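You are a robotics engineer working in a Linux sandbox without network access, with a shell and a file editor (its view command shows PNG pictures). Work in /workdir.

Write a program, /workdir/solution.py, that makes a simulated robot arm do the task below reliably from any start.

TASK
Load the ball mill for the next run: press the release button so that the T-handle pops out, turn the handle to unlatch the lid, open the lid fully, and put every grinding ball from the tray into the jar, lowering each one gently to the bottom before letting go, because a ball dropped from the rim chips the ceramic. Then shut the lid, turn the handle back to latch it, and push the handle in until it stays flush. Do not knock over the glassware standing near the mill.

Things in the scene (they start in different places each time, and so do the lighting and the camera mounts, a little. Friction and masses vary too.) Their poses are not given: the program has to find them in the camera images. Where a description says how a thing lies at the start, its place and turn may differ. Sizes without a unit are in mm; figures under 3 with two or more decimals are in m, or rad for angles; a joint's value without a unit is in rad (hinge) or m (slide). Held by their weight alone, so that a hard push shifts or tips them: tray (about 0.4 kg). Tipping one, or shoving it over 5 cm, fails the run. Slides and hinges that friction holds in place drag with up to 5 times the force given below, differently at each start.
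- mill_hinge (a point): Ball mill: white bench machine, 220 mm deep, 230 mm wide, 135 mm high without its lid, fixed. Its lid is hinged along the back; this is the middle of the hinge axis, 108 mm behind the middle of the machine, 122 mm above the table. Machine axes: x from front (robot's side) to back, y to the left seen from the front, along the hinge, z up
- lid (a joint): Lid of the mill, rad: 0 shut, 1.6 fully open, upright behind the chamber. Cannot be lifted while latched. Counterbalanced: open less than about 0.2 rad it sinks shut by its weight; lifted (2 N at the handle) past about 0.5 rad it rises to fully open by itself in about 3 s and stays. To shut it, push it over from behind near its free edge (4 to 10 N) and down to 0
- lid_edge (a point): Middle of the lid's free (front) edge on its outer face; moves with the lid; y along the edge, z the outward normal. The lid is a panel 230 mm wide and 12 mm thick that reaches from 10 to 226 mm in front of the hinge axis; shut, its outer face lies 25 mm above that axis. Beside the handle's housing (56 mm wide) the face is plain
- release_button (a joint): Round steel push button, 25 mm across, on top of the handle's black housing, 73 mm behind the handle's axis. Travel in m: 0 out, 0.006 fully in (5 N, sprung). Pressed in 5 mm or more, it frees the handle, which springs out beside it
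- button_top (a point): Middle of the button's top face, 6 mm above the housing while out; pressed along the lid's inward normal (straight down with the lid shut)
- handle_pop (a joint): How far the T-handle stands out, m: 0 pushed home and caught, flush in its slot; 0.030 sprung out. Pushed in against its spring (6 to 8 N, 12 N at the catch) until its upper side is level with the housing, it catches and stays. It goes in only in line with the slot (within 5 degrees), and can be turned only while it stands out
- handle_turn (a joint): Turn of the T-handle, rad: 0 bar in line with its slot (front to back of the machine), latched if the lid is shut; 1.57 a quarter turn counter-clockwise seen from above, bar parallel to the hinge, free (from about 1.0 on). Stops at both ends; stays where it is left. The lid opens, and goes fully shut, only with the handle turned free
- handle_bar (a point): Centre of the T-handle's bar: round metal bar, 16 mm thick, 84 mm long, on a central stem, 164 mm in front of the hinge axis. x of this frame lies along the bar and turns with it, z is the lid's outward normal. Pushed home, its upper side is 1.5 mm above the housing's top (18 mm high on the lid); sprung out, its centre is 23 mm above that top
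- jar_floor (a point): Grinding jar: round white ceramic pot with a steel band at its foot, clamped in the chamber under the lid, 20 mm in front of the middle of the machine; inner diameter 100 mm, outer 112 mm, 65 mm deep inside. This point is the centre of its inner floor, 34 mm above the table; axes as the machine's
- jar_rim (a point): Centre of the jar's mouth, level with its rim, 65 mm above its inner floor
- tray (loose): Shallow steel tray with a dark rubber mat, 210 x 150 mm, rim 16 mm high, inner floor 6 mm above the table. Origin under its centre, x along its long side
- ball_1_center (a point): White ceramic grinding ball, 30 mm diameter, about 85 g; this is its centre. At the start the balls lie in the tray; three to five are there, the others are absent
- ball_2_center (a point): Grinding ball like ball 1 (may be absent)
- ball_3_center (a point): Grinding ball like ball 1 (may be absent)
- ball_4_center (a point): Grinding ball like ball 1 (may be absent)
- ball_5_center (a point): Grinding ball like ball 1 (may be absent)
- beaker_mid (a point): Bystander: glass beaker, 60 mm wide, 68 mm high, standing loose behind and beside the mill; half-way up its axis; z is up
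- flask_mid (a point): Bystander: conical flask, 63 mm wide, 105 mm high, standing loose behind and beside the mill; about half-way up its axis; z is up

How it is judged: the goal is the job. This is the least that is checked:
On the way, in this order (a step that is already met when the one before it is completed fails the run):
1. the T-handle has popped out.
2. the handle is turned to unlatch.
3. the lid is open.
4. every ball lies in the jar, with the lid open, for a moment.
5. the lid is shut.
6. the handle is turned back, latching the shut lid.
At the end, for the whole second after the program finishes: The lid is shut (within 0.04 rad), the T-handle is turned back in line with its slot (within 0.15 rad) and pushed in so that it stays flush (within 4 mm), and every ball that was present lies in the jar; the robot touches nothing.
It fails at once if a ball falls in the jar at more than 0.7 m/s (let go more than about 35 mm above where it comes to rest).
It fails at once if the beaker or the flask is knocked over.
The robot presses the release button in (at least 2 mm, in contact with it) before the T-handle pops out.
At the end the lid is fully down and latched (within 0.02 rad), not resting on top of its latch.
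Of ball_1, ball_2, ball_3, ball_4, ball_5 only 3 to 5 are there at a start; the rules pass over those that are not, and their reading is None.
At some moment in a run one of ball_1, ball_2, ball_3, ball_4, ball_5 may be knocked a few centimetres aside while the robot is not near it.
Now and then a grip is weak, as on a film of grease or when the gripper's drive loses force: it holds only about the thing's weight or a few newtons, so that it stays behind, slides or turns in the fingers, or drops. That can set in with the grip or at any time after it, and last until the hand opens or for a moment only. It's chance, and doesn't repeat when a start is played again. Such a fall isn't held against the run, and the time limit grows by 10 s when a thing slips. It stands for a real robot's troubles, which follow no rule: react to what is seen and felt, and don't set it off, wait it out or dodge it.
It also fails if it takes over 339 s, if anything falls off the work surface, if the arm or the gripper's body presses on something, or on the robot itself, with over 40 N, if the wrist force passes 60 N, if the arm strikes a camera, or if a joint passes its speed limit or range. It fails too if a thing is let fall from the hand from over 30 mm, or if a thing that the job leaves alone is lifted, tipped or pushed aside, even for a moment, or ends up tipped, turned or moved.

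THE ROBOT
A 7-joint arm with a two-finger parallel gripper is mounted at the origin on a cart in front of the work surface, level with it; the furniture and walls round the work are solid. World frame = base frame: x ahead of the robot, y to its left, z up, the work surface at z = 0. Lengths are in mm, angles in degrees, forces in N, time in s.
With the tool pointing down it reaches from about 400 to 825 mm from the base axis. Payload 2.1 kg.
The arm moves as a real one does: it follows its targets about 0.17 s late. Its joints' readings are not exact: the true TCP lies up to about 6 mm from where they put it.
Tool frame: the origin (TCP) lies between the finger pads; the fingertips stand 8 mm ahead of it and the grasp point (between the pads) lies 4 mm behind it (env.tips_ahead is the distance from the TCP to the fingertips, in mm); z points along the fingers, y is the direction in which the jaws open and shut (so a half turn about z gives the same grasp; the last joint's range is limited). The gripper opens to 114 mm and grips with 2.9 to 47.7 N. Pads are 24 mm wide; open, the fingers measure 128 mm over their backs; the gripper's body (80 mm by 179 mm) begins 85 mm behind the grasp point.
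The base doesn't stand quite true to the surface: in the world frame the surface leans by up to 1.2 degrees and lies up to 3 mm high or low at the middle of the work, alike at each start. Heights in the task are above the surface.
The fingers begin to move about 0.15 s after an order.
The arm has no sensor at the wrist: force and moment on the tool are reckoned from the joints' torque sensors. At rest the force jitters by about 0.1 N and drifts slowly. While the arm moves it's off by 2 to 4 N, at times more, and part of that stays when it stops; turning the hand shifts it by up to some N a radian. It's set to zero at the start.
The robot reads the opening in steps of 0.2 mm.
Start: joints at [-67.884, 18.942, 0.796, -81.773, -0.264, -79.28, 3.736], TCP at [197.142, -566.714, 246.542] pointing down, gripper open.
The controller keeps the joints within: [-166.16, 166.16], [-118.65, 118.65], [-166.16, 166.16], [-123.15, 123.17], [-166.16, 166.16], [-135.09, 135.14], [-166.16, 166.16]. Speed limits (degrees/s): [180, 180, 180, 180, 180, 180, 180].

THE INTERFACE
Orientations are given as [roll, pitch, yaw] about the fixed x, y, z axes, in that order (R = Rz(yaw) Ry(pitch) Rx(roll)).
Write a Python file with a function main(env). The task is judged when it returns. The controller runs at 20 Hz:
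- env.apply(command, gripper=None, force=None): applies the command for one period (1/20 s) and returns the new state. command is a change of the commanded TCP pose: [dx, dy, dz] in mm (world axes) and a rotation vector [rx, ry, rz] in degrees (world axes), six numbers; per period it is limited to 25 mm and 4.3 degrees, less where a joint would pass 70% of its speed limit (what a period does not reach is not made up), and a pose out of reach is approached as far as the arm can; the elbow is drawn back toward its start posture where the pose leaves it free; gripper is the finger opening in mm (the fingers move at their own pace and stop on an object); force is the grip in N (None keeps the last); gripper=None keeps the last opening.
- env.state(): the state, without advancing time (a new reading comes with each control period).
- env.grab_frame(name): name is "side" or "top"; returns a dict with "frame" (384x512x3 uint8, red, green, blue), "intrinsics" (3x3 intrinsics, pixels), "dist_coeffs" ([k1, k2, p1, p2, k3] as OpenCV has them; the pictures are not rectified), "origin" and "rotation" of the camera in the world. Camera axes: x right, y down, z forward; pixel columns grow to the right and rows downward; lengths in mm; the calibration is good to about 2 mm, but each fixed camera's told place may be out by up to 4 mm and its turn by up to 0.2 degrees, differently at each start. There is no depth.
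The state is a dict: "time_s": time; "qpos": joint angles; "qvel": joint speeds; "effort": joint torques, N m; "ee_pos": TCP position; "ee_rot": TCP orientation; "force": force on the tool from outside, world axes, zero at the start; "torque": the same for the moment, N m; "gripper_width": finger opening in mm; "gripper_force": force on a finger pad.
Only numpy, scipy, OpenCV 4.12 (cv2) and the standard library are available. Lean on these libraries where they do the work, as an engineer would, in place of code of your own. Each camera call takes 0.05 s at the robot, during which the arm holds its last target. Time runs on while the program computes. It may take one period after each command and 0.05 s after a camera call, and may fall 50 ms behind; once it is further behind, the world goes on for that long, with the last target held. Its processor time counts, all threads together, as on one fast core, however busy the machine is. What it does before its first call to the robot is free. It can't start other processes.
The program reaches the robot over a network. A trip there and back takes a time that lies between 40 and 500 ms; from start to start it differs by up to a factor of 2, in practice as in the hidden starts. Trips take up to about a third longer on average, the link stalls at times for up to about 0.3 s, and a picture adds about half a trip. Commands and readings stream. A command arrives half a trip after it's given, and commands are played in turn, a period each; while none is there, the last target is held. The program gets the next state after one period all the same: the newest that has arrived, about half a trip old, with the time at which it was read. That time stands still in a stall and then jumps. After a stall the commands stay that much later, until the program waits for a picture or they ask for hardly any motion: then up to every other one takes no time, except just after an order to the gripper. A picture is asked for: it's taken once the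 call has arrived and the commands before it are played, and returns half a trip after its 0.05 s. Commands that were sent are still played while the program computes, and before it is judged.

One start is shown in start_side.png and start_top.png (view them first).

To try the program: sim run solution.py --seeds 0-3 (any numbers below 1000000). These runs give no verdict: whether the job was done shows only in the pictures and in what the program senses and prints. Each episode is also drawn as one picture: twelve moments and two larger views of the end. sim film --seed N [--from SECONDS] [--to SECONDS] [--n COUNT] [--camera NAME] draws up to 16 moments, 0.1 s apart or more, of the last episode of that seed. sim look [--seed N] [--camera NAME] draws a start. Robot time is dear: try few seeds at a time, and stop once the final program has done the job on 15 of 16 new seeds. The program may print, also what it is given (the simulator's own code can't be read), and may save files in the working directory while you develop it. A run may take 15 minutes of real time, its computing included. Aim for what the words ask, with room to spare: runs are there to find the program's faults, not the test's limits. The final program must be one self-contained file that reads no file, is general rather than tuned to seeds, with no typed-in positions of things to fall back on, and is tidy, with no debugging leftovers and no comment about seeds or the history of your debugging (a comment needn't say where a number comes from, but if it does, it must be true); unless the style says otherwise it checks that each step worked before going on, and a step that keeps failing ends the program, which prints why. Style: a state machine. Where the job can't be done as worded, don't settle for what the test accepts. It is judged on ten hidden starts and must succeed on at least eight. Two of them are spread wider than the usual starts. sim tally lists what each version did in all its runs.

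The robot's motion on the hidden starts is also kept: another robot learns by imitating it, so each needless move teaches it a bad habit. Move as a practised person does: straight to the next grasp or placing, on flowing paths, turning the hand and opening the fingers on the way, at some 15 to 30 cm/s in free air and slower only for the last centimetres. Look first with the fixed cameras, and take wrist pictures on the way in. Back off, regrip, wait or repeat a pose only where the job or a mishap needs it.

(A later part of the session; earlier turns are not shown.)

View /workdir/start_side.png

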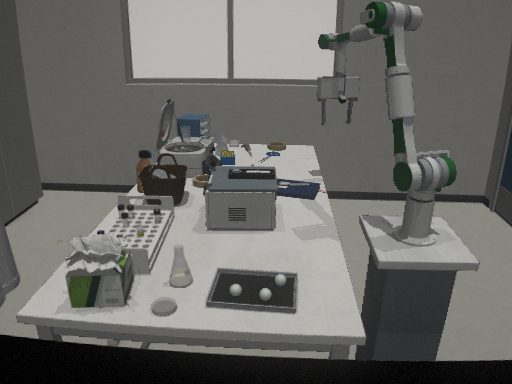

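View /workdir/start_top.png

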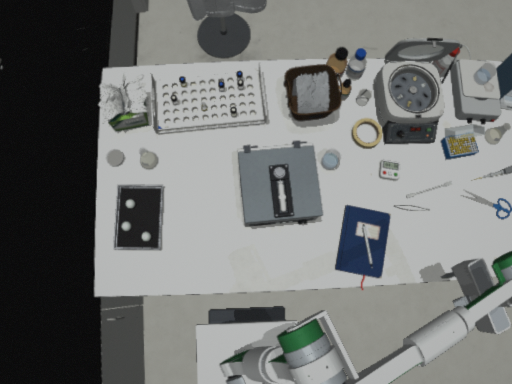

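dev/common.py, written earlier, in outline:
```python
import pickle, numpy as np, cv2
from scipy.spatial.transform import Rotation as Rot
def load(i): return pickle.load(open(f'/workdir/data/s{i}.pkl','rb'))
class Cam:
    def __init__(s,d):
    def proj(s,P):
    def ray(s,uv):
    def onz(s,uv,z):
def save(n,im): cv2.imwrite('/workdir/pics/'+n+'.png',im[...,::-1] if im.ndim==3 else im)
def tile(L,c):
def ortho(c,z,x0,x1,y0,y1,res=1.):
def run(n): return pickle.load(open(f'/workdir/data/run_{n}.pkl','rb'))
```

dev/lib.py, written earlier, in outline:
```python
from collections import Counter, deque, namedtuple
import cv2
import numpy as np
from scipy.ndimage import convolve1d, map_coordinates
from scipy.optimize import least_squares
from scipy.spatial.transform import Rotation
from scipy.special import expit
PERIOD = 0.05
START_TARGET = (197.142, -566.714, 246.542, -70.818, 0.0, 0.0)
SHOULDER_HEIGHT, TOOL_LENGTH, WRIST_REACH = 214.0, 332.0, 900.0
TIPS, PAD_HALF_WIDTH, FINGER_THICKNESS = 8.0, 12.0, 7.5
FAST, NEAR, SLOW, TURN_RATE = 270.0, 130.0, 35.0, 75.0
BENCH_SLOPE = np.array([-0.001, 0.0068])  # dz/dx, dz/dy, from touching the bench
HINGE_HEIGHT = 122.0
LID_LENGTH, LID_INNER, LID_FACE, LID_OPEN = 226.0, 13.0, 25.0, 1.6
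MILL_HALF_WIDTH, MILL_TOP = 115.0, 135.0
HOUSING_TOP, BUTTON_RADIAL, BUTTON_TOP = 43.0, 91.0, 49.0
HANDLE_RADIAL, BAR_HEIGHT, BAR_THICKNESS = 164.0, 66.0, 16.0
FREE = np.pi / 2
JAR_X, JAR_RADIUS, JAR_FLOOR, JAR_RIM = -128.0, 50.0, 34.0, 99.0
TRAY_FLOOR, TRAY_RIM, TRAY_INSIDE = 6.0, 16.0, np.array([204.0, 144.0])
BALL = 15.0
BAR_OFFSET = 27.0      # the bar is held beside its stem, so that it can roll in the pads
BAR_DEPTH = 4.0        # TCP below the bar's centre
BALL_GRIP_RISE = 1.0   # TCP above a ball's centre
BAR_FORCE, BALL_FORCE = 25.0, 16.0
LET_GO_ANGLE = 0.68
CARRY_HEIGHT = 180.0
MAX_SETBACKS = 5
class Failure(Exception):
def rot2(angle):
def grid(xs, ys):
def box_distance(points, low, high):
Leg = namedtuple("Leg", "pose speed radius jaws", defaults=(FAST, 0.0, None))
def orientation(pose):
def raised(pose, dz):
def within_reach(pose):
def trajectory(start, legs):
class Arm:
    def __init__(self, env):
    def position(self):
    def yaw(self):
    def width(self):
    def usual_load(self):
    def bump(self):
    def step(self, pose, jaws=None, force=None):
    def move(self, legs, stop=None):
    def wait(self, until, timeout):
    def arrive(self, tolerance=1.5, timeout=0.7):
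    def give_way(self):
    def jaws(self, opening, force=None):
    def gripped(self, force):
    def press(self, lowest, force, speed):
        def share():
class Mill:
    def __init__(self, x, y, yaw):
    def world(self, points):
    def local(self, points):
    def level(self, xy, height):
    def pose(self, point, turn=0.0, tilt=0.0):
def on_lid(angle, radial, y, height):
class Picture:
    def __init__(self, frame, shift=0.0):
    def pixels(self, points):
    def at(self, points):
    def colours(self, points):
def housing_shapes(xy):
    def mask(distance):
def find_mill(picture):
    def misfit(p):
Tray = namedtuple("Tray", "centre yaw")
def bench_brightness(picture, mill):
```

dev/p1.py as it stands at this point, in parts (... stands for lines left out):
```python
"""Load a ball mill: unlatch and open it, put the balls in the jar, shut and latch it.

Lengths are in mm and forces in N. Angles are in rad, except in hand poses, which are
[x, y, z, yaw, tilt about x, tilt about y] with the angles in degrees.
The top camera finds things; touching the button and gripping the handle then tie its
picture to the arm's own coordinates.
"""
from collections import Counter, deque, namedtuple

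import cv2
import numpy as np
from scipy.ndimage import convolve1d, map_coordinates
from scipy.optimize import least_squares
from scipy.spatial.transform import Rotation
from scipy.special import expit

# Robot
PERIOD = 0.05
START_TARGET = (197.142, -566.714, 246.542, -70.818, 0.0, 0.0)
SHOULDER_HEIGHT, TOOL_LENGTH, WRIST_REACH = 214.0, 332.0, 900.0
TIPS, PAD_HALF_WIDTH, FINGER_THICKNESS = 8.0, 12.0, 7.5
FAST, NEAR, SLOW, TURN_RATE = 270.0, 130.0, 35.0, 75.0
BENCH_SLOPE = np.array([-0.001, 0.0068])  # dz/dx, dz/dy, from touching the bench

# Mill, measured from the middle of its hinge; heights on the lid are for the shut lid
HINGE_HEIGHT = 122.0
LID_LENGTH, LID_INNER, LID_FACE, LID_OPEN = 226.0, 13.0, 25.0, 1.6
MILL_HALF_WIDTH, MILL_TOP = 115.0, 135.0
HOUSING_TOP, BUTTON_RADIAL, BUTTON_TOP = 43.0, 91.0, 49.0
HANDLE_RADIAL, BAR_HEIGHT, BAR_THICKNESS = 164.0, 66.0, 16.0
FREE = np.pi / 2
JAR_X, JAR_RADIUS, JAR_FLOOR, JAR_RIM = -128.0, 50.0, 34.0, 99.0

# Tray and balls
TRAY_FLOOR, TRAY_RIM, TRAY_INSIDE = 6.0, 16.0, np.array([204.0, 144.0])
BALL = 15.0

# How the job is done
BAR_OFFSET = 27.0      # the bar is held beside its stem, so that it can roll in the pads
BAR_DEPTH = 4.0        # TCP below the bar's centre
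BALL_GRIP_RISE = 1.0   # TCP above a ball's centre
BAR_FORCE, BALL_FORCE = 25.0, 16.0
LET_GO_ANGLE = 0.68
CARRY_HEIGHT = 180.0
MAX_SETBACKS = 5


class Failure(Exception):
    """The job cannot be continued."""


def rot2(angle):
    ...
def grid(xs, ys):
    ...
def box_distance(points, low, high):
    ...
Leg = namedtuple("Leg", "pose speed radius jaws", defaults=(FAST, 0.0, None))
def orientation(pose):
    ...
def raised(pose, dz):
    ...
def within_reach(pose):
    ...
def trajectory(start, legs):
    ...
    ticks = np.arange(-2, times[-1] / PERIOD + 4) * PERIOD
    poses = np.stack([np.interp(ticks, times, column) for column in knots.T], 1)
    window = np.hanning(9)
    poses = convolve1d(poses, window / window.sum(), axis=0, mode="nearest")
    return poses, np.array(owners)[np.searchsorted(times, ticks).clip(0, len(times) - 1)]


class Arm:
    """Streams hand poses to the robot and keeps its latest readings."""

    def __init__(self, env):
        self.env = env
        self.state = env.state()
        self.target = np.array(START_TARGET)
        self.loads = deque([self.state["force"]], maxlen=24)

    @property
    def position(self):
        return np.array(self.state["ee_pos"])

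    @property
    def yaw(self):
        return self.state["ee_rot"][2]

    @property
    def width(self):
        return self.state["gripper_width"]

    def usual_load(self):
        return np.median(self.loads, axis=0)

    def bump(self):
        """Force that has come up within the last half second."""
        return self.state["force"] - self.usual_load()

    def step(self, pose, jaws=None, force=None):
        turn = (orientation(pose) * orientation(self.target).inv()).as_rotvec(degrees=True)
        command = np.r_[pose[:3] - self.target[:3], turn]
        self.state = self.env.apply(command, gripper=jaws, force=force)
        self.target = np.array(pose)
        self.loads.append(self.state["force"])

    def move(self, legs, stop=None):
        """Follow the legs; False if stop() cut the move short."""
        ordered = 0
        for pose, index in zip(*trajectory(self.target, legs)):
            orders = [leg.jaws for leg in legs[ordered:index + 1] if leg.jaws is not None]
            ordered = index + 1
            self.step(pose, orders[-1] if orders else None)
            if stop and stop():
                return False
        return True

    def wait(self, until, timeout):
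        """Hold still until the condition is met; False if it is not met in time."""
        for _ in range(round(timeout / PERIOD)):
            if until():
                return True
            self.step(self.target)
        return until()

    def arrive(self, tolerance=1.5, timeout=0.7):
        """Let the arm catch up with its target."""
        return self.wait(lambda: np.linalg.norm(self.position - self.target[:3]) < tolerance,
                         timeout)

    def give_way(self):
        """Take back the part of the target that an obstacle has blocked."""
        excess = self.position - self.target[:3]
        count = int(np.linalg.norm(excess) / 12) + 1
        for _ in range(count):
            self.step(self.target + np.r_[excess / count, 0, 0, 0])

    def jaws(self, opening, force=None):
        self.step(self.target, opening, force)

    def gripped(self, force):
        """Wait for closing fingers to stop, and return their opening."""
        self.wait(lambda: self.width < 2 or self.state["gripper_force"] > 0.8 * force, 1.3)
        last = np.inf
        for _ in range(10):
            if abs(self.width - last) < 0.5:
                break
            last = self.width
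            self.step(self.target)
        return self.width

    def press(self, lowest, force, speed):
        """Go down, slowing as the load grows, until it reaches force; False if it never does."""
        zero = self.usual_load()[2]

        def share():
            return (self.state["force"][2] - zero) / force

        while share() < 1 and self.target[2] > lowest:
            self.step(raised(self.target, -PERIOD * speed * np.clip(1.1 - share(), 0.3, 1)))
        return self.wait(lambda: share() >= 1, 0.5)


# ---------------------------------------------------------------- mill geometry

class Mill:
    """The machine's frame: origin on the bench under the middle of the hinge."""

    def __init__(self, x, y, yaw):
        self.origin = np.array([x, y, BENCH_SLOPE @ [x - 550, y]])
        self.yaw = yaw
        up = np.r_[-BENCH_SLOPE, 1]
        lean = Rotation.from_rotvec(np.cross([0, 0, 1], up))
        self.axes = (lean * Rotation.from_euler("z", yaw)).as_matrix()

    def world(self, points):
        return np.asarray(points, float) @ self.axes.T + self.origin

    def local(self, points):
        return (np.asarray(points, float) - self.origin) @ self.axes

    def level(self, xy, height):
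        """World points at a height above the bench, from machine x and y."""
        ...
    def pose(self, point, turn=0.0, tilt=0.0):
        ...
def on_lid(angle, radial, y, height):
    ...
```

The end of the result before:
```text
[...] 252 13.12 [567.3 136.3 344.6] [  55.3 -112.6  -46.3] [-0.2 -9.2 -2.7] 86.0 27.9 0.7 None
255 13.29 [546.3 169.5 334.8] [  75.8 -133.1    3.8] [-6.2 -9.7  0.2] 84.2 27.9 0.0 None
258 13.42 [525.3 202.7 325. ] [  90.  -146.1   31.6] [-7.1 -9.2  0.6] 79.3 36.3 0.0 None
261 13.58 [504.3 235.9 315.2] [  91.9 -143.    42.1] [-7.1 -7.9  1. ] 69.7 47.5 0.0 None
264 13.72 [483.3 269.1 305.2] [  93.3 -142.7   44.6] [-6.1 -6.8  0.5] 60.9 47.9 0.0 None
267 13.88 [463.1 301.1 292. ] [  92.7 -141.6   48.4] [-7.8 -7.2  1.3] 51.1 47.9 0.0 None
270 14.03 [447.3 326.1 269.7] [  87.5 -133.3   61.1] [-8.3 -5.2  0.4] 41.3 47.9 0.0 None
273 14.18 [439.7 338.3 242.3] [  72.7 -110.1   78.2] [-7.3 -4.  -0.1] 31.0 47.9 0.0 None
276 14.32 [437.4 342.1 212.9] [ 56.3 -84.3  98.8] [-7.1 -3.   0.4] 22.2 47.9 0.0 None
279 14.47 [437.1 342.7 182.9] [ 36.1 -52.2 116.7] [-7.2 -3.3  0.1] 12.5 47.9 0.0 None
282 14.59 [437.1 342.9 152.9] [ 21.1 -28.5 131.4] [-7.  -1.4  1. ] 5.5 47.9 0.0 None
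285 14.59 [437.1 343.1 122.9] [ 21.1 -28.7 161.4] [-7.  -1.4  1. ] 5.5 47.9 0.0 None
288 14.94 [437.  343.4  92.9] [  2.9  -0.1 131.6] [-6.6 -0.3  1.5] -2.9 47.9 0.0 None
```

```bash
cd /workdir/dev; python3 - <<'E'
s=open('p1.py').read()
a=s.index("class Arm:");b=s.index("# ---------------------------------------------------------------- mill geometry")
s=s[:a]+'''class Arm:
    """Streams hand poses to the robot and keeps its latest readings."""

    def __init__(self, env):
        self.env = env
        self.state = env.state()
        self.target = np.array(START_TARGET)
        self.zero = np.array(self.state["force"], float)

    @property
    def position(self):
        return np.array(self.state["ee_pos"])

    @property
    def yaw(self):
        return self.state["ee_rot"][2]

    @property
    def width(self):
        return self.state["gripper_width"]

    @property
    def pad_force(self):
        return self.state["gripper_force"]

    @property
    def load(self):
        """Force on the tool, less the sensors' slowly changing offset."""
        return self.state["force"] - self.zero

    @property
    def above_target(self):
        return self.position[2] - self.target[2]

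    def step(self, pose, jaws=None, force=None):
        turn = (orientation(pose) * orientation(self.target).inv()).as_rotvec(degrees=True)
        command = np.r_[pose[:3] - self.target[:3], turn]
        self.state = self.env.apply(command, gripper=jaws, force=force)
        self.target = np.array(pose)
        self.zero += 0.02 * np.clip(self.load, -2, 2)

    def move(self, legs, stop=None, press=None):
        """Follow the legs; False if the move was cut short.

        It ends when stop() is true or the hand runs into something. With press given, slow
        legs slow down further as the upward load grows, and end when it reaches press.
        """
        poses, owners = trajectory(self.target, legs)
        progress, ordered = 0.0, 0
        while progress < len(poses) - 1:
            index = owners[int(progress)]
            orders = [leg.jaws for leg in legs[ordered:index + 1] if leg.jaws is not None]
            ordered = index + 1
            share = 0.0
            if press and legs[index].speed <= SLOW:
                share = (self.load[2] - FORCE_NOISE) / (press - FORCE_NOISE)
            progress = min(progress + np.clip(1 - share, 0.3, 1), len(poses) - 1)
            whole, part = int(progress), progress % 1
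            pose = poses[whole] * (1 - part) + poses[min(whole + 1, len(poses) - 1)] * part
            pushing = self.load @ (pose - self.target)[:3] < -0.3 * np.linalg.norm(self.load)
            if share >= 1 or (stop and stop()):
                return False
            if pushing and np.linalg.norm(self.load) > BUMP_FORCE:
                self.give_way()
                return False
            self.step(pose, orders[-1] if orders else None)
        return True

    def travel(self, legs):
        """Follow legs that lead through free air."""
        if not self.move(legs):
            raise Failure(f"the hand ran into something near {self.position.round()}")

    def wait(self, until, timeout):
        """Hold still until the condition is met; False if it is not met in time."""
        for _ in range(round(timeout / PERIOD)):
            if until():
                return True
            self.step(self.target)
        return until()

    def pause(self, duration):
        self.wait(lambda: False, duration)

    def give_way(self):
        """Take back the part of the target that the hand has not reached."""
        excess = self.position - self.target[:3]
        count = int(np.linalg.norm(excess) / 10) + 1
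        for _ in range(count):
            self.step(self.target + np.r_[excess / count, 0, 0, 0])

    def jaws(self, opening, force=None):
        self.step(self.target, opening, force)

    def gripped(self, force):
        """Wait for closing fingers to stop, and return their opening."""
        self.wait(lambda: self.width < 2 or self.pad_force > 0.8 * force, 1.3)
        for _ in range(10):
            last, read = self.width, self.state["time_s"]
            self.wait(lambda: self.state["time_s"] > read, 0.4)
            if abs(self.width - last) < 0.5:
                break
        return self.width


'''+s[b:]
s=s.replace("from collections import Counter, deque, namedtuple","from collections import Counter, namedtuple\nfrom itertools import product")
s=s.replace('''FAST, NEAR, SLOW, TURN_RATE = 270.0, 130.0, 35.0, 75.0
''','''HAND_BODY = ((-60.0, 26.0), (-90.0, 90.0), (89.0, 195.0))  # x, y, height over the TCP
FAST, NEAR, SLOW, TURN_RATE = 270.0, 130.0, 32.0, 75.0
FORCE_NOISE, BUMP_FORCE = 2.5, 32.0
''')
s=s.replace('''JAR_X, JAR_RADIUS, JAR_FLOOR, JAR_RIM = -128.0, 50.0, 34.0, 99.0
''','''JAR, JAR_RADIUS, JAR_OUTSIDE = np.array([-128.0, 0.0]), 50.0, 56.0
JAR_FLOOR, JAR_RIM, CHAMBER_FLOOR = 34.0, 99.0, 24.0
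FOOTPRINT = ((-218.0, -115.0), (2.0, 115.0))
CHAMBER = ((-208.0, -103.0), (-12.0, 103.0))
OPEN_LID_BOXES = (((10.0, -115.0), (80.0, 115.0)), ((-8.0, -55.0), (10.0, 20.0)))
''').replace("MILL_HALF_WIDTH, MILL_TOP = 115.0, 135.0","MILL_TOP = 135.0")
s=s.replace("BAR_FORCE, BALL_FORCE = 25.0, 16.0","LIFT_GRIP, LATCH_GRIP, BALL_GRIP = 25.0, 40.0, 18.0")
s=s.replace("MAX_SETBACKS = 5",'''JAR_SLOTS = np.array([(0, 0), (21, 21), (-21, -21), (21, -21), (-21, 21)], float)
MAX_SETBACKS = 6''').replace("BAR_OFFSET = 27.0      # the bar is held beside its stem, so that it can roll in the pads","BAR_OFFSET = 27.0      # for lifting, the bar is held beside its stem so that it can roll")
open('p1.py','w').write(s)

s=open('p2.py').read()
s+='''def roundness(picture, mill, xy, height, cell, visible=None):
    """How ball-like the shading is round each point of a grid: 1 if it brightens all inward."""
    image = np.log(picture.at(mill.level(xy, height)) + 5)
    slopes = np.stack(np.gradient(cv2.GaussianBlur(image, (0, 0), 1.2 / cell), cell), -1)
    slopes /= np.hypot(np.linalg.norm(slopes, axis=-1, keepdims=True), 0.004)
    offsets = grid(*[np.arange(-12, 13, cell)] * 2)
    radius = np.linalg.norm(offsets, axis=-1)
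    weights = np.float32((radius > 3) & (radius < 12))
    inward = np.float32(-offsets * (weights / (radius + 1e-6))[..., None])
    visible = np.float32(np.ones_like(image) if visible is None else visible)
    total = sum(cv2.filter2D(slopes[..., k] * visible, -1, inward[..., k]) for k in (0, 1))
    return 1.15 * total / (cv2.filter2D(visible, -1, weights) + 0.15 * weights.sum())


class BallFinder:
    """Finds white balls on pale ground by their shading.

    Light from one side moves a ball's highlight off its centre; the balls on the dark mat,
    whose outline is plain, show by how much.
    """

    def __init__(self, picture, mill, balls):
        self.mill = mill
        around = grid(*[np.arange(-24, 25)] * 2)
        scores = sum(roundness(picture, mill, around + ball[:2], ball[2], 1) for ball in balls)
        self.highlight = around[np.unravel_index(scores.argmax(), scores.shape)]
        self.lit = np.median(picture.at(mill.world(balls)))

    def centre(self, picture, xy, height):
        brightness = picture.at(self.mill.level([xy], height))[0]
        return xy - self.highlight * (brightness > 0.75 * self.lit)

    def in_jar(self, picture, known):
        """Balls in the jar, from its axis: the clear ones, and the likeliest up to known."""
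        height = JAR_FLOOR + BALL
        offsets = grid(*[np.arange(-55, 56)] * 2)
        eye = self.mill.local(picture.origin)
        at_rim = offsets + (eye[:2] - JAR - offsets) * (JAR_RIM - height) / (eye[2] - height)
        scores = roundness(picture, self.mill, offsets + JAR, height, 1,
                           np.linalg.norm(at_rim, axis=-1) < JAR_RADIUS - 2)
        scores *= np.linalg.norm(offsets, axis=-1) < JAR_RADIUS - BALL + 4
        return [self.centre(picture, offsets[index] + JAR, height) - JAR
                for rank, index in enumerate(peaks(scores, 0.55, 25))
                if rank < known or scores[index] > 0.82]

    def new_ones(self, picture, before, xy, height, allowed):
        """Balls that show on the allowed part of a grid, and did not in the earlier picture."""
        cell = xy[1, 0, 0] - xy[0, 0, 0]
        now, then = (roundness(p, self.mill, xy, height, cell) for p in (picture, before))
        new = now - cv2.dilate(then, np.ones((3, 3), np.uint8)) > 0.25
        return [np.r_[self.centre(picture, xy[index], height), height]
                for index in peaks(np.float32(now * (allowed & new)), 0.8, round(26 / cell))]

    def in_chamber(self, picture, before):
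        xy = grid(np.arange(-220, 0, 2), np.arange(-114, 115, 2))
        allowed = (box_distance(xy, *CHAMBER) < -10) \\
            & (np.linalg.norm(xy - JAR, axis=-1) > JAR_OUTSIDE + 9)
        return self.new_ones(picture, before, xy, CHAMBER_FLOOR + BALL, allowed)

    def on_bench(self, picture, before, side):
        """Balls on the bench, from the mill's middle to the given side of it."""
        xy = grid(np.arange(-480, 160, 2), np.arange(-750, 751, 2))
        reach = np.linalg.norm(self.mill.level(xy, BALL)[..., :2], axis=-1)
        allowed = (box_distance(xy, *FOOTPRINT) > 10) & (side * xy[..., 1] > -30) \\
            & (reach > 330) & (reach < 860)
        return self.new_ones(picture, before, xy, BALL, allowed)


def jar_in_view(picture, mill):
    """Whether the jar's rim shows as a bright ring."""
    angles = np.linspace(0, 2 * np.pi, 48, endpoint=False)
    ring = np.stack([np.cos(angles), np.sin(angles)], -1)

    def circle(radius):
        return picture.at(mill.level(JAR + radius * ring, JAR_RIM))

    rim = np.max([circle(radius) for radius in (51, 53, 55)], axis=0)
    return np.mean(rim > 1.15 * np.minimum(circle(61), circle(64))) > 0.6


def raised_lid_angle(picture, mill):
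    """Angle of a lid that stands clear of the jar, from its free edge."""
    angles = np.arange(1.0, 1.72, 0.01)[:, None]
    across = np.linspace(-100, 100, 41)
    face, beyond = (picture.at(mill.world(on_lid(angles + step, LID_LENGTH, across, LID_INNER)))
                    for step in (-0.02, 0.06))
    inside = picture.at(mill.world(on_lid(angles, LID_LENGTH - 60, across, LID_INNER)))
    contrast = np.abs(np.log(beyond + 5) - np.log(face + 5)) \\
        - np.abs(np.log(inside + 5) - np.log(face + 5))
    return angles[np.median(contrast, axis=1).argmax(), 0]


def find_handle(picture, mill):
    """Lid angle and handle turn, for a lid low enough to show its housing; else None."""
    xy = grid(np.arange(-224, -50, 3), np.arange(-42, 43, 3)).reshape(-1, 2)
    xy = xy[np.linalg.norm(xy + (HANDLE_RADIAL, 0), axis=1) > 46]
    template = housing_shapes(xy)[:, :2] @ [-0.8, 1.2]
    score, lid = max(
        (np.corrcoef(picture.at(mill.world(on_lid(angle, -xy[:, 0], xy[:, 1], HOUSING_TOP))),
                     template)[0, 1], angle) for angle in np.arange(0, 0.7, 0.01))
    if score < 0.55:
        return None
    along = np.r_[-26:-13:2, 14:27:2]
    turns = np.linspace(0, FREE, 19)[:, None]
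    bar = on_lid(lid, HANDLE_RADIAL - along * np.cos(turns), along * np.sin(turns), BAR_HEIGHT)
    return lid, turns[picture.at(mill.world(bar)).mean(1).argmax(), 0]


# ---------------------------------------------------------------- grip planning

Grip = namedtuple("Grip", "cost point turn tilt opening rise")
Spot = namedtuple("Spot", "xy turn gap")


def body_points(turn, tilt=0.0):
    """Points on the outside of the gripper's body, from the TCP, in machine axes."""
    (x0, x1), (y0, y1), (z0, z1) = HAND_BODY
    points = [(x, y, z) for x, y, z in product((x0, x1), np.linspace(y0, y1, 7),
                                               np.linspace(z0, z1, 4))]
    return Rotation.from_euler("yz", [-tilt, turn]).apply(points)


def lid_gap(xy):
    return min(box_distance(xy, *box).min() for box in OPEN_LID_BOXES)


def wall_gap(xy, from_inside):
    """Least distance of points from the mill's walls, for points meant to stay in or out."""
    if from_inside:
        return -box_distance(xy, *CHAMBER).max(initial=-np.inf)
    return box_distance(xy, *FOOTPRINT).min(initial=np.inf)


def plan_grip(ball, others, tray, wanted_turn):
    """The grip on a ball that keeps fingers and body clear, turned as near as may be to wanted."""
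    def rim_distance(xy):
        return box_distance((xy - tray.centre) @ rot2(tray.yaw), -TRAY_INSIDE / 2, TRAY_INSIDE / 2)

    inside = box_distance(ball[:2], *FOOTPRINT) < 0
    in_tray = rim_distance(ball[:2]) < 0
    discs = np.array([(*JAR, JAR_OUTSIDE)] + [(*other[:2], BALL) for other in others])
    grips = []
    for turn in wanted_turn + np.radians(np.arange(-150, 151, 15)):
        if abs(turn) > np.radians(106):
            continue
        leans = []
        for tilt in (0.0, 0.28):
            body = ball + body_points(turn, tilt)
            gap = min(wall_gap(body[body[:, 2] < MILL_TOP + 6, :2], inside), lid_gap(body[:, :2]))
            leans.append((55 * tilt - 4 * min(gap, 14), tilt))
        body_cost, tilt = min(leans)
        for opening in (50, 44, 38):
            backs = opening / 2 + FINGER_THICKNESS
            fingers = ball[:2] + grid(np.linspace(-PAD_HALF_WIDTH, PAD_HALF_WIDTH, 5),
                                      (-backs, -opening / 2, opening / 2, backs)) @ rot2(turn).T
            fingers = fingers.reshape(-1, 2)
            gap = min((np.linalg.norm(fingers[:, None] - discs[:, :2], axis=-1)
                       - discs[:, 2]).min(), wall_gap(fingers, inside),
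                      np.inf if in_tray else rim_distance(fingers).min() - 4)
            over_rim = in_tray and rim_distance(fingers).max() > -4
            cost = body_cost - 8 * min(gap, 5) + 25 * over_rim + 0.8 * (50 - opening) \\
                + 8 * abs(turn - wanted_turn)
            rise = TRAY_RIM + 1 + TIPS - ball[2] if over_rim else BALL_GRIP_RISE
            grips.append(Grip(cost, ball + [0, 0, rise], turn, tilt, opening, rise))
    return min(grips, key=lambda grip: grip.cost)


def slot_turn(slot):
    """Hand turn that sets the fingers along the jar's wall at a slot."""
    return np.pi / 4 * np.sign(slot[0] * slot[1])


def plan_spot(balls, slot, turn_now, avoid):
    """Where on the jar's floor the held ball and the fingers fit best, near the slot if free."""
    x, y, turn = np.meshgrid(np.arange(-31.5, 32, 1.5), np.arange(-31.5, 32, 1.5),
                             np.radians(np.arange(-90, 91, 15)), indexing="ij")
    c, s = np.cos(turn), np.sin(turn)
    backs = BALL + FINGER_THICKNESS
    wall = JAR_RADIUS - np.hypot(abs(x * c + y * s) + PAD_HALF_WIDTH, abs(y * c - x * s) + backs)
    gap = wall
    for ball_x, ball_y in balls:
        dx, dy = ball_x - x, ball_y - y
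        beside, out = abs(dx * c + dy * s), abs(dy * c - dx * s)
        finger = np.hypot(np.maximum(beside - PAD_HALF_WIDTH, 0), np.maximum(out - backs, 0)) - BALL
        # Ball slides on ball and nudges it aside, whereas a pad may pin it to the floor.
        gap = np.minimum(gap, np.minimum(finger, 2.5 + 0.5 * (np.hypot(dx, dy) - 2 * BALL)))
    cost = -10 * np.minimum(gap, 2) - 1.5 * np.minimum(gap, 4) \\
        + 0.5 * np.hypot(x - slot[0], y - slot[1]) + 1.5 * abs(turn - turn_now)
    for spot in avoid:
        cost += 60 * (np.hypot(x - spot[0], y - spot[1]) < 8)
    body_back = JAR[0] + x + HAND_BODY[1][1] * abs(s) + HAND_BODY[0][1] * c
    cost[(wall < 1.5) | (body_back > OPEN_LID_BOXES[1][0][0] - 8)] = np.inf
    best = np.unravel_index(cost.argmin(), cost.shape)
    return Spot(np.array([x[best], y[best]]), turn[best], gap[best])


'''
open('p2.py','w').write(s)
E
cat > p3.py <<'E'
# ---------------------------------------------------------------- the job

class Job:
    """State machine: each state is a method that returns the next one, or None at the end."""

    def __init__(self, env):
        self.env = env
        self.arm = Arm(env)
        self.setbacks = Counter()
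        self.shift = np.zeros(3)       # from the camera's coordinates to the arm's
        self.mill = self.tray = self.finder = None
        self.first_picture = self.open_picture = None
        self.side = 1.0                # sign of the tray's machine y
        self.lid = self.turn = 0.0     # lid angle and handle turn, as last known
        self.closing = False
        self.total = self.loaded = 0
        self.seen = []                 # balls known to lie outside the jar
        self.in_jar = []
        self.grip = None
        self.jammed = []               # spots where the held ball would not go down
        self.exit = []                 # legs that take the hand out of where it is

    def run(self):
        state = self.locate
        while state:
            print(f"{self.arm.state['time_s']:6.1f} s  {state.__name__}")
            state = state()

    def setback(self, reason, state):
        """Go on with the given state, unless the same thing has gone wrong too often."""
        print("          setback:", reason)
        self.setbacks[reason] += 1
        if self.setbacks[reason] >= MAX_SETBACKS:
            raise Failure(reason)
        return state

    # -- helpers

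    def look(self):
        return Picture(self.env.grab_frame("top"), self.shift)

    def correct(self, axis, felt, expected):
        """Move the mill, and all that the camera sees, to where the hand has felt it."""
        error = (felt - expected) * self.mill.axes[:, axis]
        self.mill.origin += error
        self.shift += error

    def height(self):
        return self.mill.local(self.arm.position)[2]

    def hand_turn(self):
        return np.radians(self.arm.yaw) - self.mill.yaw

    def bar_offset(self):
        return 0.0 if self.closing else self.side * BAR_OFFSET

    def bar_pose(self, lid, turn):
        along = self.bar_offset() * rot2(turn)[:, 0]
        point = on_lid(lid, HANDLE_RADIAL - along[0], along[1], BAR_HEIGHT) - [0, 0, BAR_DEPTH]
        return self.mill.pose(point, turn, 0.4 * lid)

    def felt_stem(self):
        """Machine x and y of the handle's stem, by the hand that holds the bar."""
        return self.mill.local(self.arm.position)[:2] \
            - self.bar_offset() * rot2(self.hand_turn())[:, 0]

    def bar_lost(self):
        return abs(self.arm.width - BAR_THICKNESS) > 4

    def ball_lost(self):
        return self.arm.width < 2 * BALL - 7

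    def rise(self, height, radius, jaws=None):
        """A leg straight up from where the hand is to a height above the bench."""
        pose = self.arm.target.copy()
        pose[2] = max(pose[2], self.mill.origin[2] + height)
        pose[4:] = 0
        return Leg(within_reach(pose), FAST, radius, jaws)

    def corner_radius(self, point):
        """How widely the path may bend above a point without grazing the mill."""
        return np.clip(1.1 * box_distance(point[:2], *FOOTPRINT), 45, 130)

    def across(self, leg):
        """The way out of the present place and over to the leg's pose, in front of the lid."""
        legs, self.exit = self.exit, []
        ends = [legs[-1].pose if legs else self.arm.target, leg.pose]
        for pose in np.linspace(*ends, 8):
            body = self.mill.local(pose[:3]) + body_points(np.radians(pose[3]) - self.mill.yaw)
            if body[:, 2].min() < HINGE_HEIGHT + LID_LENGTH + 10 and lid_gap(body[:, :2]) < 8:
                start, end = (self.mill.local(pose[:3]) for pose in ends)
                start[0], end[0] = min(start[0], JAR[0]), min(end[0], JAR[0])
                return legs + [Leg(np.r_[self.mill.world(point), pose[3:]], FAST, 50)
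                               for point, pose in zip((start, end), ends)] + [leg]
        return legs + [leg]

    def stand_aside(self, side):
        """Take the arm out of the camera's view of the mill and of the other side."""
        self.arm.travel(self.across(Leg(self.mill.pose([-170, side * 300, 280]))))
        self.arm.wait(lambda: np.linalg.norm(self.arm.position - self.arm.target[:3]) < 30, 1)

    def slot(self):
        """The jar's middle is used only when the ring round it cannot take all the balls."""
        slots = JAR_SLOTS if self.total >= len(JAR_SLOTS) else JAR_SLOTS[1:]
        return slots[min(self.loaded, len(slots) - 1)]

    # -- states: opening

    def locate(self):
        picture = self.first_picture = self.look()
        self.mill = find_mill(picture)
        if self.mill is None:
            return self.setback("the mill is not to be seen", self.locate)
        self.tray = find_tray(picture, self.mill)
        if self.tray is None:
            return self.setback("no tray with balls is to be seen", self.locate)
        self.seen = balls_in_tray(picture, self.mill, self.tray)
        self.total = len(self.seen)
        self.finder = BallFinder(picture, self.mill, self.seen)
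        self.side = np.sign(self.tray.centre[1])
        print(f"          {self.total} balls")
        return self.press_button

    def press_button(self):
        arm = self.arm
        button = self.mill.pose(on_lid(0, BUTTON_RADIAL, 0, BUTTON_TOP + TIPS))
        legs, self.exit = self.exit, []
        arm.move(legs + [Leg(raised(button, 65), FAST, 55, jaws=0), Leg(raised(button, 7), NEAR),
                         Leg(raised(button, -20), 14)], press=11)
        pressed = arm.wait(lambda: arm.load[2] > 11, 0.5)
        bottom = HINGE_HEIGHT + HOUSING_TOP + TIPS
        self.exit = [Leg(raised(arm.target, 54), NEAR, 20)]
        if not pressed or abs(self.height() - bottom) > 12:
            return self.setback("the button was not felt", self.press_button)
        self.correct(2, self.height(), bottom)
        self.exit = [self.exit[0]._replace(jaws=44)]
        return self.grip_bar

    def grip_bar(self):
        arm = self.arm
        bar = self.bar_pose(self.lid, self.turn)
        legs, self.exit = self.exit, []
        arm.travel(legs + [Leg(raised(bar, 36), 200, 20, jaws=44), Leg(bar, 90)])
        force = LATCH_GRIP if self.closing else LIFT_GRIP
        arm.jaws(0, force)
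        arm.gripped(force)
        stowed = self.lid == 0 and self.turn == 0
        if not self.bar_lost():
            if stowed:
                self.correct(1, self.felt_stem()[1], 0)
            return self.latch if self.closing else self.unlatch
        if stowed and arm.width < 4:
            self.exit = [Leg(raised(arm.target, 45), NEAR, 20)]
            return self.setback("the handle has not popped out", self.press_button)
        return self.setback("the fingers missed the bar", self.inspect_handle)

    def turn_handle(self, goal):
        """Turn the held bar; if it forces the fingers apart, let go to grip it anew."""
        arm = self.arm
        legs = [Leg(self.bar_pose(self.lid, turn)) for turn in np.linspace(self.turn, goal, 12)]
        turned = arm.move(legs, stop=self.bar_lost) and arm.wait(
            lambda: self.bar_lost() or abs(self.hand_turn() - goal) < 0.05, 0.8)
        if turned and not self.bar_lost():
            self.turn = np.clip(goal, 0, FREE)
            return True
        return False

    def unlatch(self):
        from_latched = self.lid == 0 and self.turn == 0
        if self.turn < FREE and not self.turn_handle(FREE):
            return self.setback("the handle did not turn free", self.inspect_handle)
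        if from_latched:
            self.correct(0, self.felt_stem()[0], -HANDLE_RADIAL)
        return self.lift_lid

    def lift_lid(self):
        arm = self.arm
        legs = [Leg(self.bar_pose(angle, FREE), 110)
                for angle in np.linspace(self.lid, max(self.lid, LET_GO_ANGLE), 12)]
        if not arm.move(legs, stop=self.bar_lost):
            return self.setback("the lid did not come up with the hand", self.inspect_handle)
        arm.jaws(28)
        arm.pause(0.1)
        # The lid goes on rising, so the hand leaves upward before it turns aside.
        above = self.mill.local(arm.target[:3]) + [15, self.side * 15, 100]
        self.exit = [Leg(within_reach(self.mill.pose(above, FREE, 0.15)), FAST, 45)]
        return self.pick_ball

    def inspect_handle(self):
        """Let go, stand aside and see how the lid and the handle have been left."""
        arm = self.arm
        if not self.exit:
            arm.jaws(min(arm.width + 14, 100))
            arm.pause(0.3)
            self.exit = [self.rise(375, 60)]
        self.stand_aside(self.side)
        arm.pause(1.0)
        picture = self.look()
        if jar_in_view(picture, self.mill):
            self.exit = [self.rise(280, 0)]
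            return self.shut_lid if self.closing else self.check_lid
        found = find_handle(picture, self.mill)
        if found is None:
            self.exit = [self.rise(280, 0)]
            return self.setback("the handle is not to be seen", self.inspect_handle)
        lid, turn = found
        self.lid = lid if lid > 0.03 else 0.0
        self.turn = turn if turn > 0.1 else 0.0
        self.exit = [Leg(raised(self.bar_pose(self.lid, self.turn), 90), FAST, 50, jaws=44)]
        return self.grip_bar

    def check_lid(self):
        """With the arm out of the way, see that the lid has risen all the way."""
        picture = self.look()
        if not jar_in_view(picture, self.mill):
            self.exit = [self.rise(280, 0)]
            return self.setback("the lid is not open", self.inspect_handle)
        if raised_lid_angle(picture, self.mill) < LID_OPEN - 0.12:
            self.arm.pause(1.0)
            return self.setback("the lid does not open fully", self.check_lid)
        self.open_picture = picture
        return self.search

    # -- states: loading

    def pick_ball(self):
        arm, mill = self.arm, self.mill
        wanted = slot_turn(self.slot())
        grips = [plan_grip(ball, [other for other in self.seen if other is not ball], self.tray,
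                           wanted) for ball in self.seen]
        grip = self.grip = min(grips, key=lambda g: g.cost + 0.03 * np.hypot(*(g.point[:2] - JAR)))
        pose = mill.pose(grip.point, grip.turn)
        pose[4:] = np.degrees(grip.tilt) * (rot2(mill.yaw + grip.turn) @ [0, -1])
        pose = within_reach(pose)
        lid_rising = self.open_picture is None
        above = raised(pose, (280 if lid_rising else CARRY_HEIGHT) - grip.point[2])
        in_chamber = box_distance(grip.point[:2], *FOOTPRINT) < 0
        legs = self.across(Leg(within_reach(above), FAST, self.corner_radius(grip.point),
                               jaws=grip.opening))
        legs += [Leg(raised(pose, 85 if in_chamber else 28), 200), Leg(pose, SLOW)]
        arm.move(legs, press=6)
        arm.wait(lambda: arm.above_target < 6 or arm.load[2] > 6, 0.7)
        if arm.load[2] > 6:
            arm.give_way()
        self.exit = [Leg(raised(arm.target, 12), 80),
                     self.rise(CARRY_HEIGHT, self.corner_radius(grip.point))]
        arm.jaws(0, BALL_GRIP)
        picture = self.look()
        if lid_rising:
            if not jar_in_view(picture, mill) or raised_lid_angle(picture, mill) < LID_OPEN - 0.12:
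                arm.jaws(grip.opening)
                arm.wait(lambda: arm.width > grip.opening - 2, 1)
                self.stand_aside(self.side)
                return self.setback("the lid was not seen to be open", self.check_lid)
            self.open_picture = picture
        self.in_jar = self.finder.in_jar(picture, self.loaded)
        if abs(arm.gripped(BALL_GRIP) - 2 * BALL) > 3.5:
            arm.jaws(max(arm.width, 30))
            return self.setback("the fingers missed the ball", self.search)
        if arm.pad_force < 0.5 * BALL_GRIP:
            return self.setback("the grip on the ball is weak", self.regrip_ball)
        self.jammed = []
        return self.place_ball

    def regrip_ball(self):
        arm = self.arm
        arm.jaws(2 * BALL + 8)
        arm.wait(lambda: arm.width > 2 * BALL + 5, 1)
        arm.jaws(0, BALL_GRIP)
        arm.wait(lambda: arm.width < 2 * BALL + 2, 1)
        if abs(arm.gripped(BALL_GRIP) - 2 * BALL) > 3.5:
            return self.setback("the fingers missed the ball", self.search)
        if arm.pad_force < 0.5 * BALL_GRIP:
            return self.setback("the grip on the ball is weak", self.regrip_ball)
        self.jammed = []
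        return self.place_ball

    def place_ball(self):
        arm = self.arm
        spot = plan_spot(self.in_jar, self.slot(), self.grip.turn, self.jammed)
        print("DBG", np.round(self.in_jar).tolist(), spot, self.grip, self.shift)

        def pose(share, height):
            return self.mill.pose([*(JAR + share * spot.xy), height], spot.turn)

        # The fingers pass the rim nearer the axis, and only then move out to the wall.
        floor = JAR_FLOOR + BALL + self.grip.rise
        legs = self.across(Leg(pose(0.7, CARRY_HEIGHT), FAST, 50))
        legs += [Leg(pose(0.7, JAR_RIM + 6), 170),
                 Leg(pose(1, floor + (28 if self.in_jar else 12)), 100),
                 Leg(pose(1, floor - 0.5), SLOW)]
        arm.move(legs, stop=self.ball_lost, press=14)
        arm.wait(lambda: arm.above_target < 1.5 or arm.load[2] > 14 or self.ball_lost(), 0.8)
        if self.ball_lost():
            self.exit = [self.rise(CARRY_HEIGHT, 45)]
            return self.setback("the ball slipped from the fingers", self.search)
        self.exit = [Leg(pose(1, floor + 18), 70), Leg(pose(0.7, JAR_RIM), 200),
                     Leg(pose(0.7, CARRY_HEIGHT), FAST, 50)]
        if self.height() > floor + 7:
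            self.jammed.append(spot.xy)
            self.exit = [self.rise(CARRY_HEIGHT, 45)]
            return self.setback("the ball found no room in the jar", self.review_jar)
        if arm.load[2] > 6:
            arm.give_way()
        arm.jaws(2 * BALL + 3.5)
        self.seen = balls_in_tray(self.look(), self.mill, self.tray)
        if not arm.wait(lambda: arm.width > 2 * BALL + 1.5 or arm.pad_force < 4, 1.5):
            raise Failure("the fingers do not open")
        self.loaded += 1
        if self.seen:
            return self.pick_ball
        return self.shut_lid if self.loaded >= self.total else self.search

    def review_jar(self):
        """Look into the jar again, with the ball still in hand."""
        self.arm.travel(self.across(Leg(self.mill.pose([JAR[0], self.side * 230, CARRY_HEIGHT],
                                                       self.grip.turn))))
        self.in_jar = self.finder.in_jar(self.look(), self.loaded)
        return self.place_ball

    def search(self):
        """Look for balls that are not yet in the jar: in the tray, then wherever they fell."""
        arm, mill = self.arm, self.mill
        arm.travel(self.across(Leg(mill.pose([JAR[0], 0, CARRY_HEIGHT + 20]))))
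        self.seen = self.at_rest(lambda picture: balls_in_tray(picture, mill, self.tray))
        if self.seen:
            return self.pick_ball
        for side in (self.side, -self.side):
            self.stand_aside(-side)
            counts = []

            def outside(picture):
                counts.append(len(self.finder.in_jar(picture, self.loaded)))
                return balls_in_tray(picture, mill, self.tray) \
                    or self.finder.in_chamber(picture, self.open_picture) \
                    or self.finder.on_bench(picture, self.first_picture, side)

            self.seen = self.at_rest(outside)
            self.loaded = max(self.loaded, min(counts))
            if self.loaded >= self.total:
                return self.shut_lid
            if self.seen:
                return self.pick_ball
        return self.setback("a ball is nowhere to be seen", self.search)

    def at_rest(self, find):
        """The balls that find() sees, once they have stopped rolling."""
        before = find(self.look())
        for _ in range(15):
            now = find(self.look())
            if len(now) == len(before) and all(
                    min(np.linalg.norm(ball - old) for old in before) < 2.5 for ball in now):
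                break
            before = now
        return now

    # -- states: closing

    def shut_lid(self):
        arm, mill = self.arm, self.mill
        self.closing = True
        across = -68 * np.sign(mill.origin[1])
        clear = HINGE_HEIGHT + LID_LENGTH + 36

        def pushing(angle, gap=0.0):
            point = on_lid(angle, LID_LENGTH - 24, across, LID_FACE + gap)
            lead = FINGER_THICKNESS * min(1.0, 5 * angle)
            return within_reach(mill.pose(point + [lead, 0, TIPS], FREE))

        legs, self.exit = self.exit, []
        legs += [Leg(within_reach(mill.pose([-70, across, clear], FREE)), FAST, 60, jaws=0),
                 Leg(within_reach(mill.pose([57, across, clear], FREE)), 220, 25),
                 Leg(pushing(LID_OPEN, 16), NEAR, 10)]
        legs += [Leg(pushing(angle), 160) for angle in np.linspace(1.5, 0.09, 16)]
        arm.move(legs + [Leg(pushing(0, -2.5), SLOW)], press=16)
        down = HINGE_HEIGHT + LID_FACE + TIPS + 2
        shut = arm.wait(lambda: self.height() < down and arm.load[2] > 3, 1.0)
        if not shut:
            self.exit = [self.rise(375, 60)]
            return self.setback("the lid did not go fully down", self.inspect_handle)
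        self.lid, self.turn = 0.0, FREE
        self.exit = [Leg(raised(arm.target, 68), 200, 25, jaws=44)]
        return self.grip_bar

    def latch(self):
        arm = self.arm
        if self.lid > 0:
            lowered = self.turn_handle(FREE) and arm.move(
                [Leg(self.bar_pose(angle, FREE), 60) for angle in np.linspace(self.lid, 0, 6)],
                stop=self.bar_lost)
            if not lowered:
                return self.setback("the lid did not go fully down", self.inspect_handle)
            self.lid = 0.0
        if not self.turn_handle(-0.02):
            return self.setback("the handle did not turn back", self.inspect_handle)
        return self.push_handle

    def push_handle(self):
        arm = self.arm
        top = self.mill.pose(on_lid(0, HANDLE_RADIAL, 0, BAR_HEIGHT + BAR_THICKNESS / 2 + TIPS))
        flush = HINGE_HEIGHT + HOUSING_TOP + TIPS
        if arm.width > 4:
            arm.jaws(BAR_THICKNESS + 8)
            arm.wait(lambda: arm.width > BAR_THICKNESS + 2, 0.8)
            arm.travel([Leg(raised(top, 2), 90), Leg(raised(top, 7), 40, jaws=0)])
            arm.wait(lambda: arm.width < 10, 0.8)
        arm.move([Leg(raised(top, -17), 55), Leg(raised(top, -44), 13)],
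                 stop=lambda: self.height() < flush - 0.3, press=28)
        if not arm.wait(lambda: self.height() < flush + 0.5, 0.6):
            self.exit = [self.rise(280, 40)]
            return self.setback("the handle does not go into its slot", self.inspect_handle)

        # A handle that has not caught follows the fingers up and presses on them.
        felt = []

        def note_contact():
            if 7 < self.height() - flush < 24:
                felt.append(arm.pad_force)

        arm.move([Leg(raised(top, -8), 60), Leg(raised(top, 50), 150)], stop=note_contact)
        arm.wait(lambda: note_contact() or self.height() > flush + 40, 1.0)
        if not felt or np.median(felt) > 0.8:
            return self.setback("the handle did not catch", self.push_handle)
        return None


def main(env):
    try:
        Job(env).run()
        print("done: the mill is loaded, shut and latched")
    except Failure as failure:
        print("stopped:", failure)
E
cat p1.py p2.py > lib.py; python3 -c "
from common import *
from lib import *
import time
for n in (18085435272,18084097071,17589593514):
  L,P=run(n);P=[p for p in P if p['name']=='top'];p0=Picture(P[0]);m=find_mill(p0);tr=find_tray(p0,m);bs=balls_in_tray(p0,m,tr);bf=BallFinder(p0,m,bs);print(bf.highlight)
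  t=time.time();print([plan_grip(b,[o for o in bs if o is not b],tr,.785)[2:] for b in bs],time.time()-t)
  for k,p in enumerate(P):
    p=Picture(p);t=time.time();j=bf.in_jar(p,0);s=plan_spot(j,JAR_SLOTS[min(4,len(j))],0,[]);t=time.time()-t
    print(k,jar_in_view(p,m),round(raised_lid_angle(p,m),2),find_handle(p,m),len(j),s.xy,round(s.turn,2),round(s.gap,1),round(t,3),bf.in_chamber(p,Picture(P[1 if n>18e9 else 4])),bf.on_bench(p,p0,1),bf.on_bench(p,p0,-1))
B=[]
for s in JAR_SLOTS:
  sp=plan_spot(B,s,slot_turn(s),[]);print(sp);B.append(sp.xy)
B=[]
for s in JAR_SLOTS[1:]:
  sp=plan_spot(B,s,slot_turn(s),[]);print(sp);B.append(sp.xy)
"
```

```text
[1. 2.]
[(np.float64(0.785), 0.0, 50, 1.0), (np.float64(0.785), 0.0, 50, 1.0), (np.float64(1.3085987755982988), 0.0, 50, 1.0), (np.float64(0.785), 0.0, 50, 1.0), (np.float64(0.2614012244017012), 0.0, 50, 1.0)] 0.028566360473632812
0 False 1.17 (np.float64(0.0), np.float64(0.0)) 0 [0. 0.] 0.0 24.5 0.006 [] [] []
1 True 1.6 None 0 [0. 0.] 0.0 24.5 0.006 [] [array([98., 26., 15.])] [array([  73., -130.,   15.]), array([98., 26., 15.]), array([-157., -354.,   15.]), array([  77., -172.,   15.]), array([ -67., -372.,   15.])]
2 False 1.6 None 0 [0. 0.] 0.0 24.5 0.006 [] [array([98., 26., 15.])] [array([  73., -130.,   15.]), array([98., 26., 15.]), array([  77., -172.,   15.])]
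3 True 1.6 None 1 [-4.5 21. ] -0.26 3.0 0.006 [] [array([98., 26., 15.])] [array([  73., -130.,   15.]), array([98., 26., 15.]), array([ -35., -270.,   15.]), array([  77., -172.,   15.])]
4 False 1.6 None 0 [0. 0.] 0.0 24.5 0.006 [] [array([98., 26., 15.])] [array([  73., -130.,   15.]), array([98., 26., 15.]), array([  77., -172.,   15.])]
5 True 1.6 None 2 [-19.5 -19.5] 0.79 4.5 0.007 [] [array([98., 26., 15.])] [array([  73., -130.,   15.]), array([98., 26., 15.]), array([  77., -172.,   15.]), array([  33., -360.,   15.])]
6 False 1.6 None 0 [0. 0.] 0.0 24.5 0.006 [] [array([98., 26., 15.])] [array([  73., -130.,   15.]), array([98., 26., 15.]), array([  77., -172.,   15.])]
7 True 1.6 None 3 [ 1.5 24. ] 1.05 0.5 0.008 [] [array([98., 26., 15.])] [array([  73., -130.,   15.]), array([98., 26., 15.])]
8 False 1.6 None 0 [0. 0.] 0.0 24.5 0.006 [] [array([98., 26., 15.])] [array([  73., -130.,   15.]), array([98., 26., 15.]), array([  77., -172.,   15.])]
9 True 1.6 None 4 [-15.  -25.5] 1.05 2.0 0.007 [] [array([98., 26., 15.])] [array([-169., -212.,   15.]), array([  73., -130.,   15.]), array([98., 26., 15.]), array([-319.,  -42.,   15.]), array([  77., -172.,   15.])]
10 False 1.6 None 0 [0. 0.] 0.0 24.5 0.006 [] [array([98., 26., 15.])] [array([-165., -216.,   15.]), array([  73., -130.,   15.]), array([98., 26., 15.]), array([  77., -172.,   15.])]
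11 True 1.6 None 4 [-28.5   6. ] -0.26 2.3 0.007 [] [array([-91., 336.,  15.]), array([98., 26., 15.]), array([-96., 292.,  15.])] [array([-169., -214.,   15.]), array([  73., -130.,   15.]), array([98., 26., 15.]), array([  77., -172.,   15.])]
[1. 2.]
[(np.float64(0.785), 0.0, 50, 1.0), (np.float64(0.785), 0.0, 50, 1.0), (np.float64(0.2614012244017012), 0.0, 50, 1.0), (np.float64(1.0467993877991495), 0.0, 50, 1.0), (np.float64(0.2614012244017012), 0.0, 50, 1.0)] 0.031026124954223633
0 False 1.32 (np.float64(0.01), np.float64(0.0)) 0 [0. 0.] 0.0 24.5 0.006 [] [] []
1 True 1.6 None 0 [0. 0.] 0.0 24.5 0.006 [] [array([-241.,  418.,   15.]), array([111.,  16.,  15.]), array([-307.,  426.,   15.])] [array([109., -34.,  15.]), array([111.,  16.,  15.])]
2 False 1.24 None 0 [0. 0.] 0.0 24.5 0.006 [] [array([-277.,  360.,   15.]), array([111.,  16.,  15.]), array([13., -4., 15.])] [array([109., -34.,  15.]), array([111.,  16.,  15.]), array([13., -4., 15.])]
3 True 1.25 None 1 [ 6. 21.] -0.52 3.0 0.007 [] [array([-279.,  360.,   15.]), array([-225.,  430.,   15.]), array([111.,  16.,  15.]), array([-145.,  426.,   15.])] [array([109., -34.,  15.]), array([111.,  16.,  15.])]
4 False 1.6 None 0 [0. 0.] 0.0 24.5 0.006 [] [array([-277.,  360.,   15.]), array([111.,  16.,  15.])] [array([109., -34.,  15.]), array([111.,  16.,  15.])]
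5 True 1.25 None 2 [-19.5 -19.5] 0.79 4.5 0.007 [] [array([-171.,  348.,   15.]), array([111.,  16.,  15.]), array([-191.,  330.,   15.])] [array([109., -34.,  15.]), array([111.,  16.,  15.])]
6 False 1.6 None 0 [0. 0.] 0.0 24.5 0.006 [array([-139.,  -86.,   39.])] [array([-277.,  360.,   15.]), array([111.,  16.,  15.])] [array([109., -34.,  15.]), array([111.,  16.,  15.])]
7 True 1.6 None 3 [-27.   6.] -0.26 3.8 0.008 [] [array([-233.,  450.,   15.]), array([111.,  16.,  15.]), array([-303.,  450.,   15.])] [array([109., -34.,  15.]), array([111.,  16.,  15.])]
8 False 1.24 None 0 [0. 0.] 0.0 24.5 0.006 [array([-33.,  -6.,  39.])] [array([-159.,  308.,   15.]), array([111.,  16.,  15.])] [array([109., -34.,  15.]), array([111.,  16.,  15.])]
9 True 1.25 None 4 [-28.5   7.5] -0.26 2.8 0.008 [] [array([-166.,  310.,   15.]), array([-317.,  296.,   15.]), array([111.,  16.,  15.]), array([-87., 386.,  15.])] [array([109., -34.,  15.]), array([111.,  16.,  15.])]
10 False 1.24 None 0 [0. 0.] 0.0 24.5 0.006 [array([-61.,  -4.,  39.])] [array([111.,  16.,  15.])] [array([109., -34.,  15.]), array([111.,  16.,  15.])]
11 True 1.6 None 5 [ -7.5 -25.5] -1.57 -1.5 0.009 [] [array([-25., 470.,  15.]), array([111.,  16.,  15.]), array([ 23., 406.,  15.])] [array([109., -34.,  15.]), array([111.,  16.,  15.])]
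[ 0. -1.]
[(np.float64(0.785), 0.0, 50, 1.0), (np.float64(0.785), 0.0, 50, 1.0), (np.float64(0.785), 0.0, 50, 1.0), (np.float64(0.785), 0.0, 50, 1.0), (np.float64(-0.0003981633974482479), 0.0, 44, 1.0)] 0.02769017219543457
0 False 1.16 (np.float64(0.0), np.float64(0.0)) 0 [0. 0.] 0.0 24.5 0.006 [array([-62.,   9.,  39.])] [] []
1 False 1.45 None 0 [0. 0.] 0.0 24.5 0.006 [array([-62., -17.,  39.]), array([-32.,  11.,  39.])] [] [array([-118., -299.,   15.]), array([ -42., -307.,   15.])]
2 False 1.25 None 0 [0. 0.] 0.0 24.5 0.006 [] [] [array([-118., -299.,   15.]), array([ -42., -305.,   15.])]
3 True 1.6 None 0 [0. 0.] 0.0 24.5 0.007 [] [array([100., -22.,  15.])] [array([-118., -299.,   15.]), array([ -48., -309.,   15.]), array([100., -22.,  15.])]
4 True 1.61 None 0 [0. 0.] 0.0 24.5 0.006 [] [array([100., -22.,  15.])] [array([-118., -299.,   15.]), array([ -50., -309.,   15.]), array([100., -22.,  15.])]
5 True 1.6 None 0 [0. 0.] 0.0 24.5 0.006 [] [array([100., -22.,  15.])] [array([-118., -299.,   15.]), array([ -48., -309.,   15.]), array([100., -22.,  15.])]
6 True 1.6 None 0 [0. 0.] 0.0 24.5 0.006 [] [array([100., -22.,  15.])] [array([-118., -299.,   15.]), array([ -48., -309.,   15.]), array([100., -22.,  15.])]
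7 False 1.6 None 0 [0. 0.] 0.0 24.5 0.006 [array([-42.,  13.,  39.])] [array([-344.,   81.,   15.]), array([-344.,   19.,   15.]), array([100., -22.,  15.])] [array([-118., -299.,   15.]), array([ -42., -307.,   15.]), array([-344.,   19.,   15.]), array([100., -22.,  15.])]
8 False 1.6 None 0 [0. 0.] 0.0 24.5 0.006 [array([-34.,   9.,  39.]), array([-36.,  35.,  39.])] [array([100., -22.,  15.]), array([-326.,   19.,   15.])] [array([-118., -299.,   15.]), array([ -42., -307.,   15.]), array([100., -22.,  15.]), array([-326.,   19.,   15.])]
Spot(xy=array([0., 0.]), turn=np.float64(0.0), gap=np.float64(24.5))
Spot(xy=array([21., 21.]), turn=np.float64(0.7853981633974483), gap=np.float64(2.349242404917497))
Spot(xy=array([-21., -21.]), turn=np.float64(0.7853981633974483), gap=np.float64(2.349242404917497))
Spot(xy=array([ 21., -21.]), turn=np.float64(-0.7853981633974483), gap=np.float64(2.349242404917497))
Spot(xy=array([-21.,  21.]), turn=np.float64(-0.7853981633974483), gap=np.float64(2.349242404917497))
Spot(xy=array([19.5, 19.5]), turn=np.float64(0.7853981633974483), gap=np.float64(4.474161762899868))
Spot(xy=array([-19.5, -19.5]), turn=np.float64(0.7853981633974483), gap=np.float64(4.474161762899868))
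Spot(xy=array([ 21., -21.]), turn=np.float64(-0.7853981633974483), gap=np.float64(2.618425148207244))
Spot(xy=array([-21.,  21.]), turn=np.float64(-0.7853981633974483), gap=np.float64(2.618425148207244))
```

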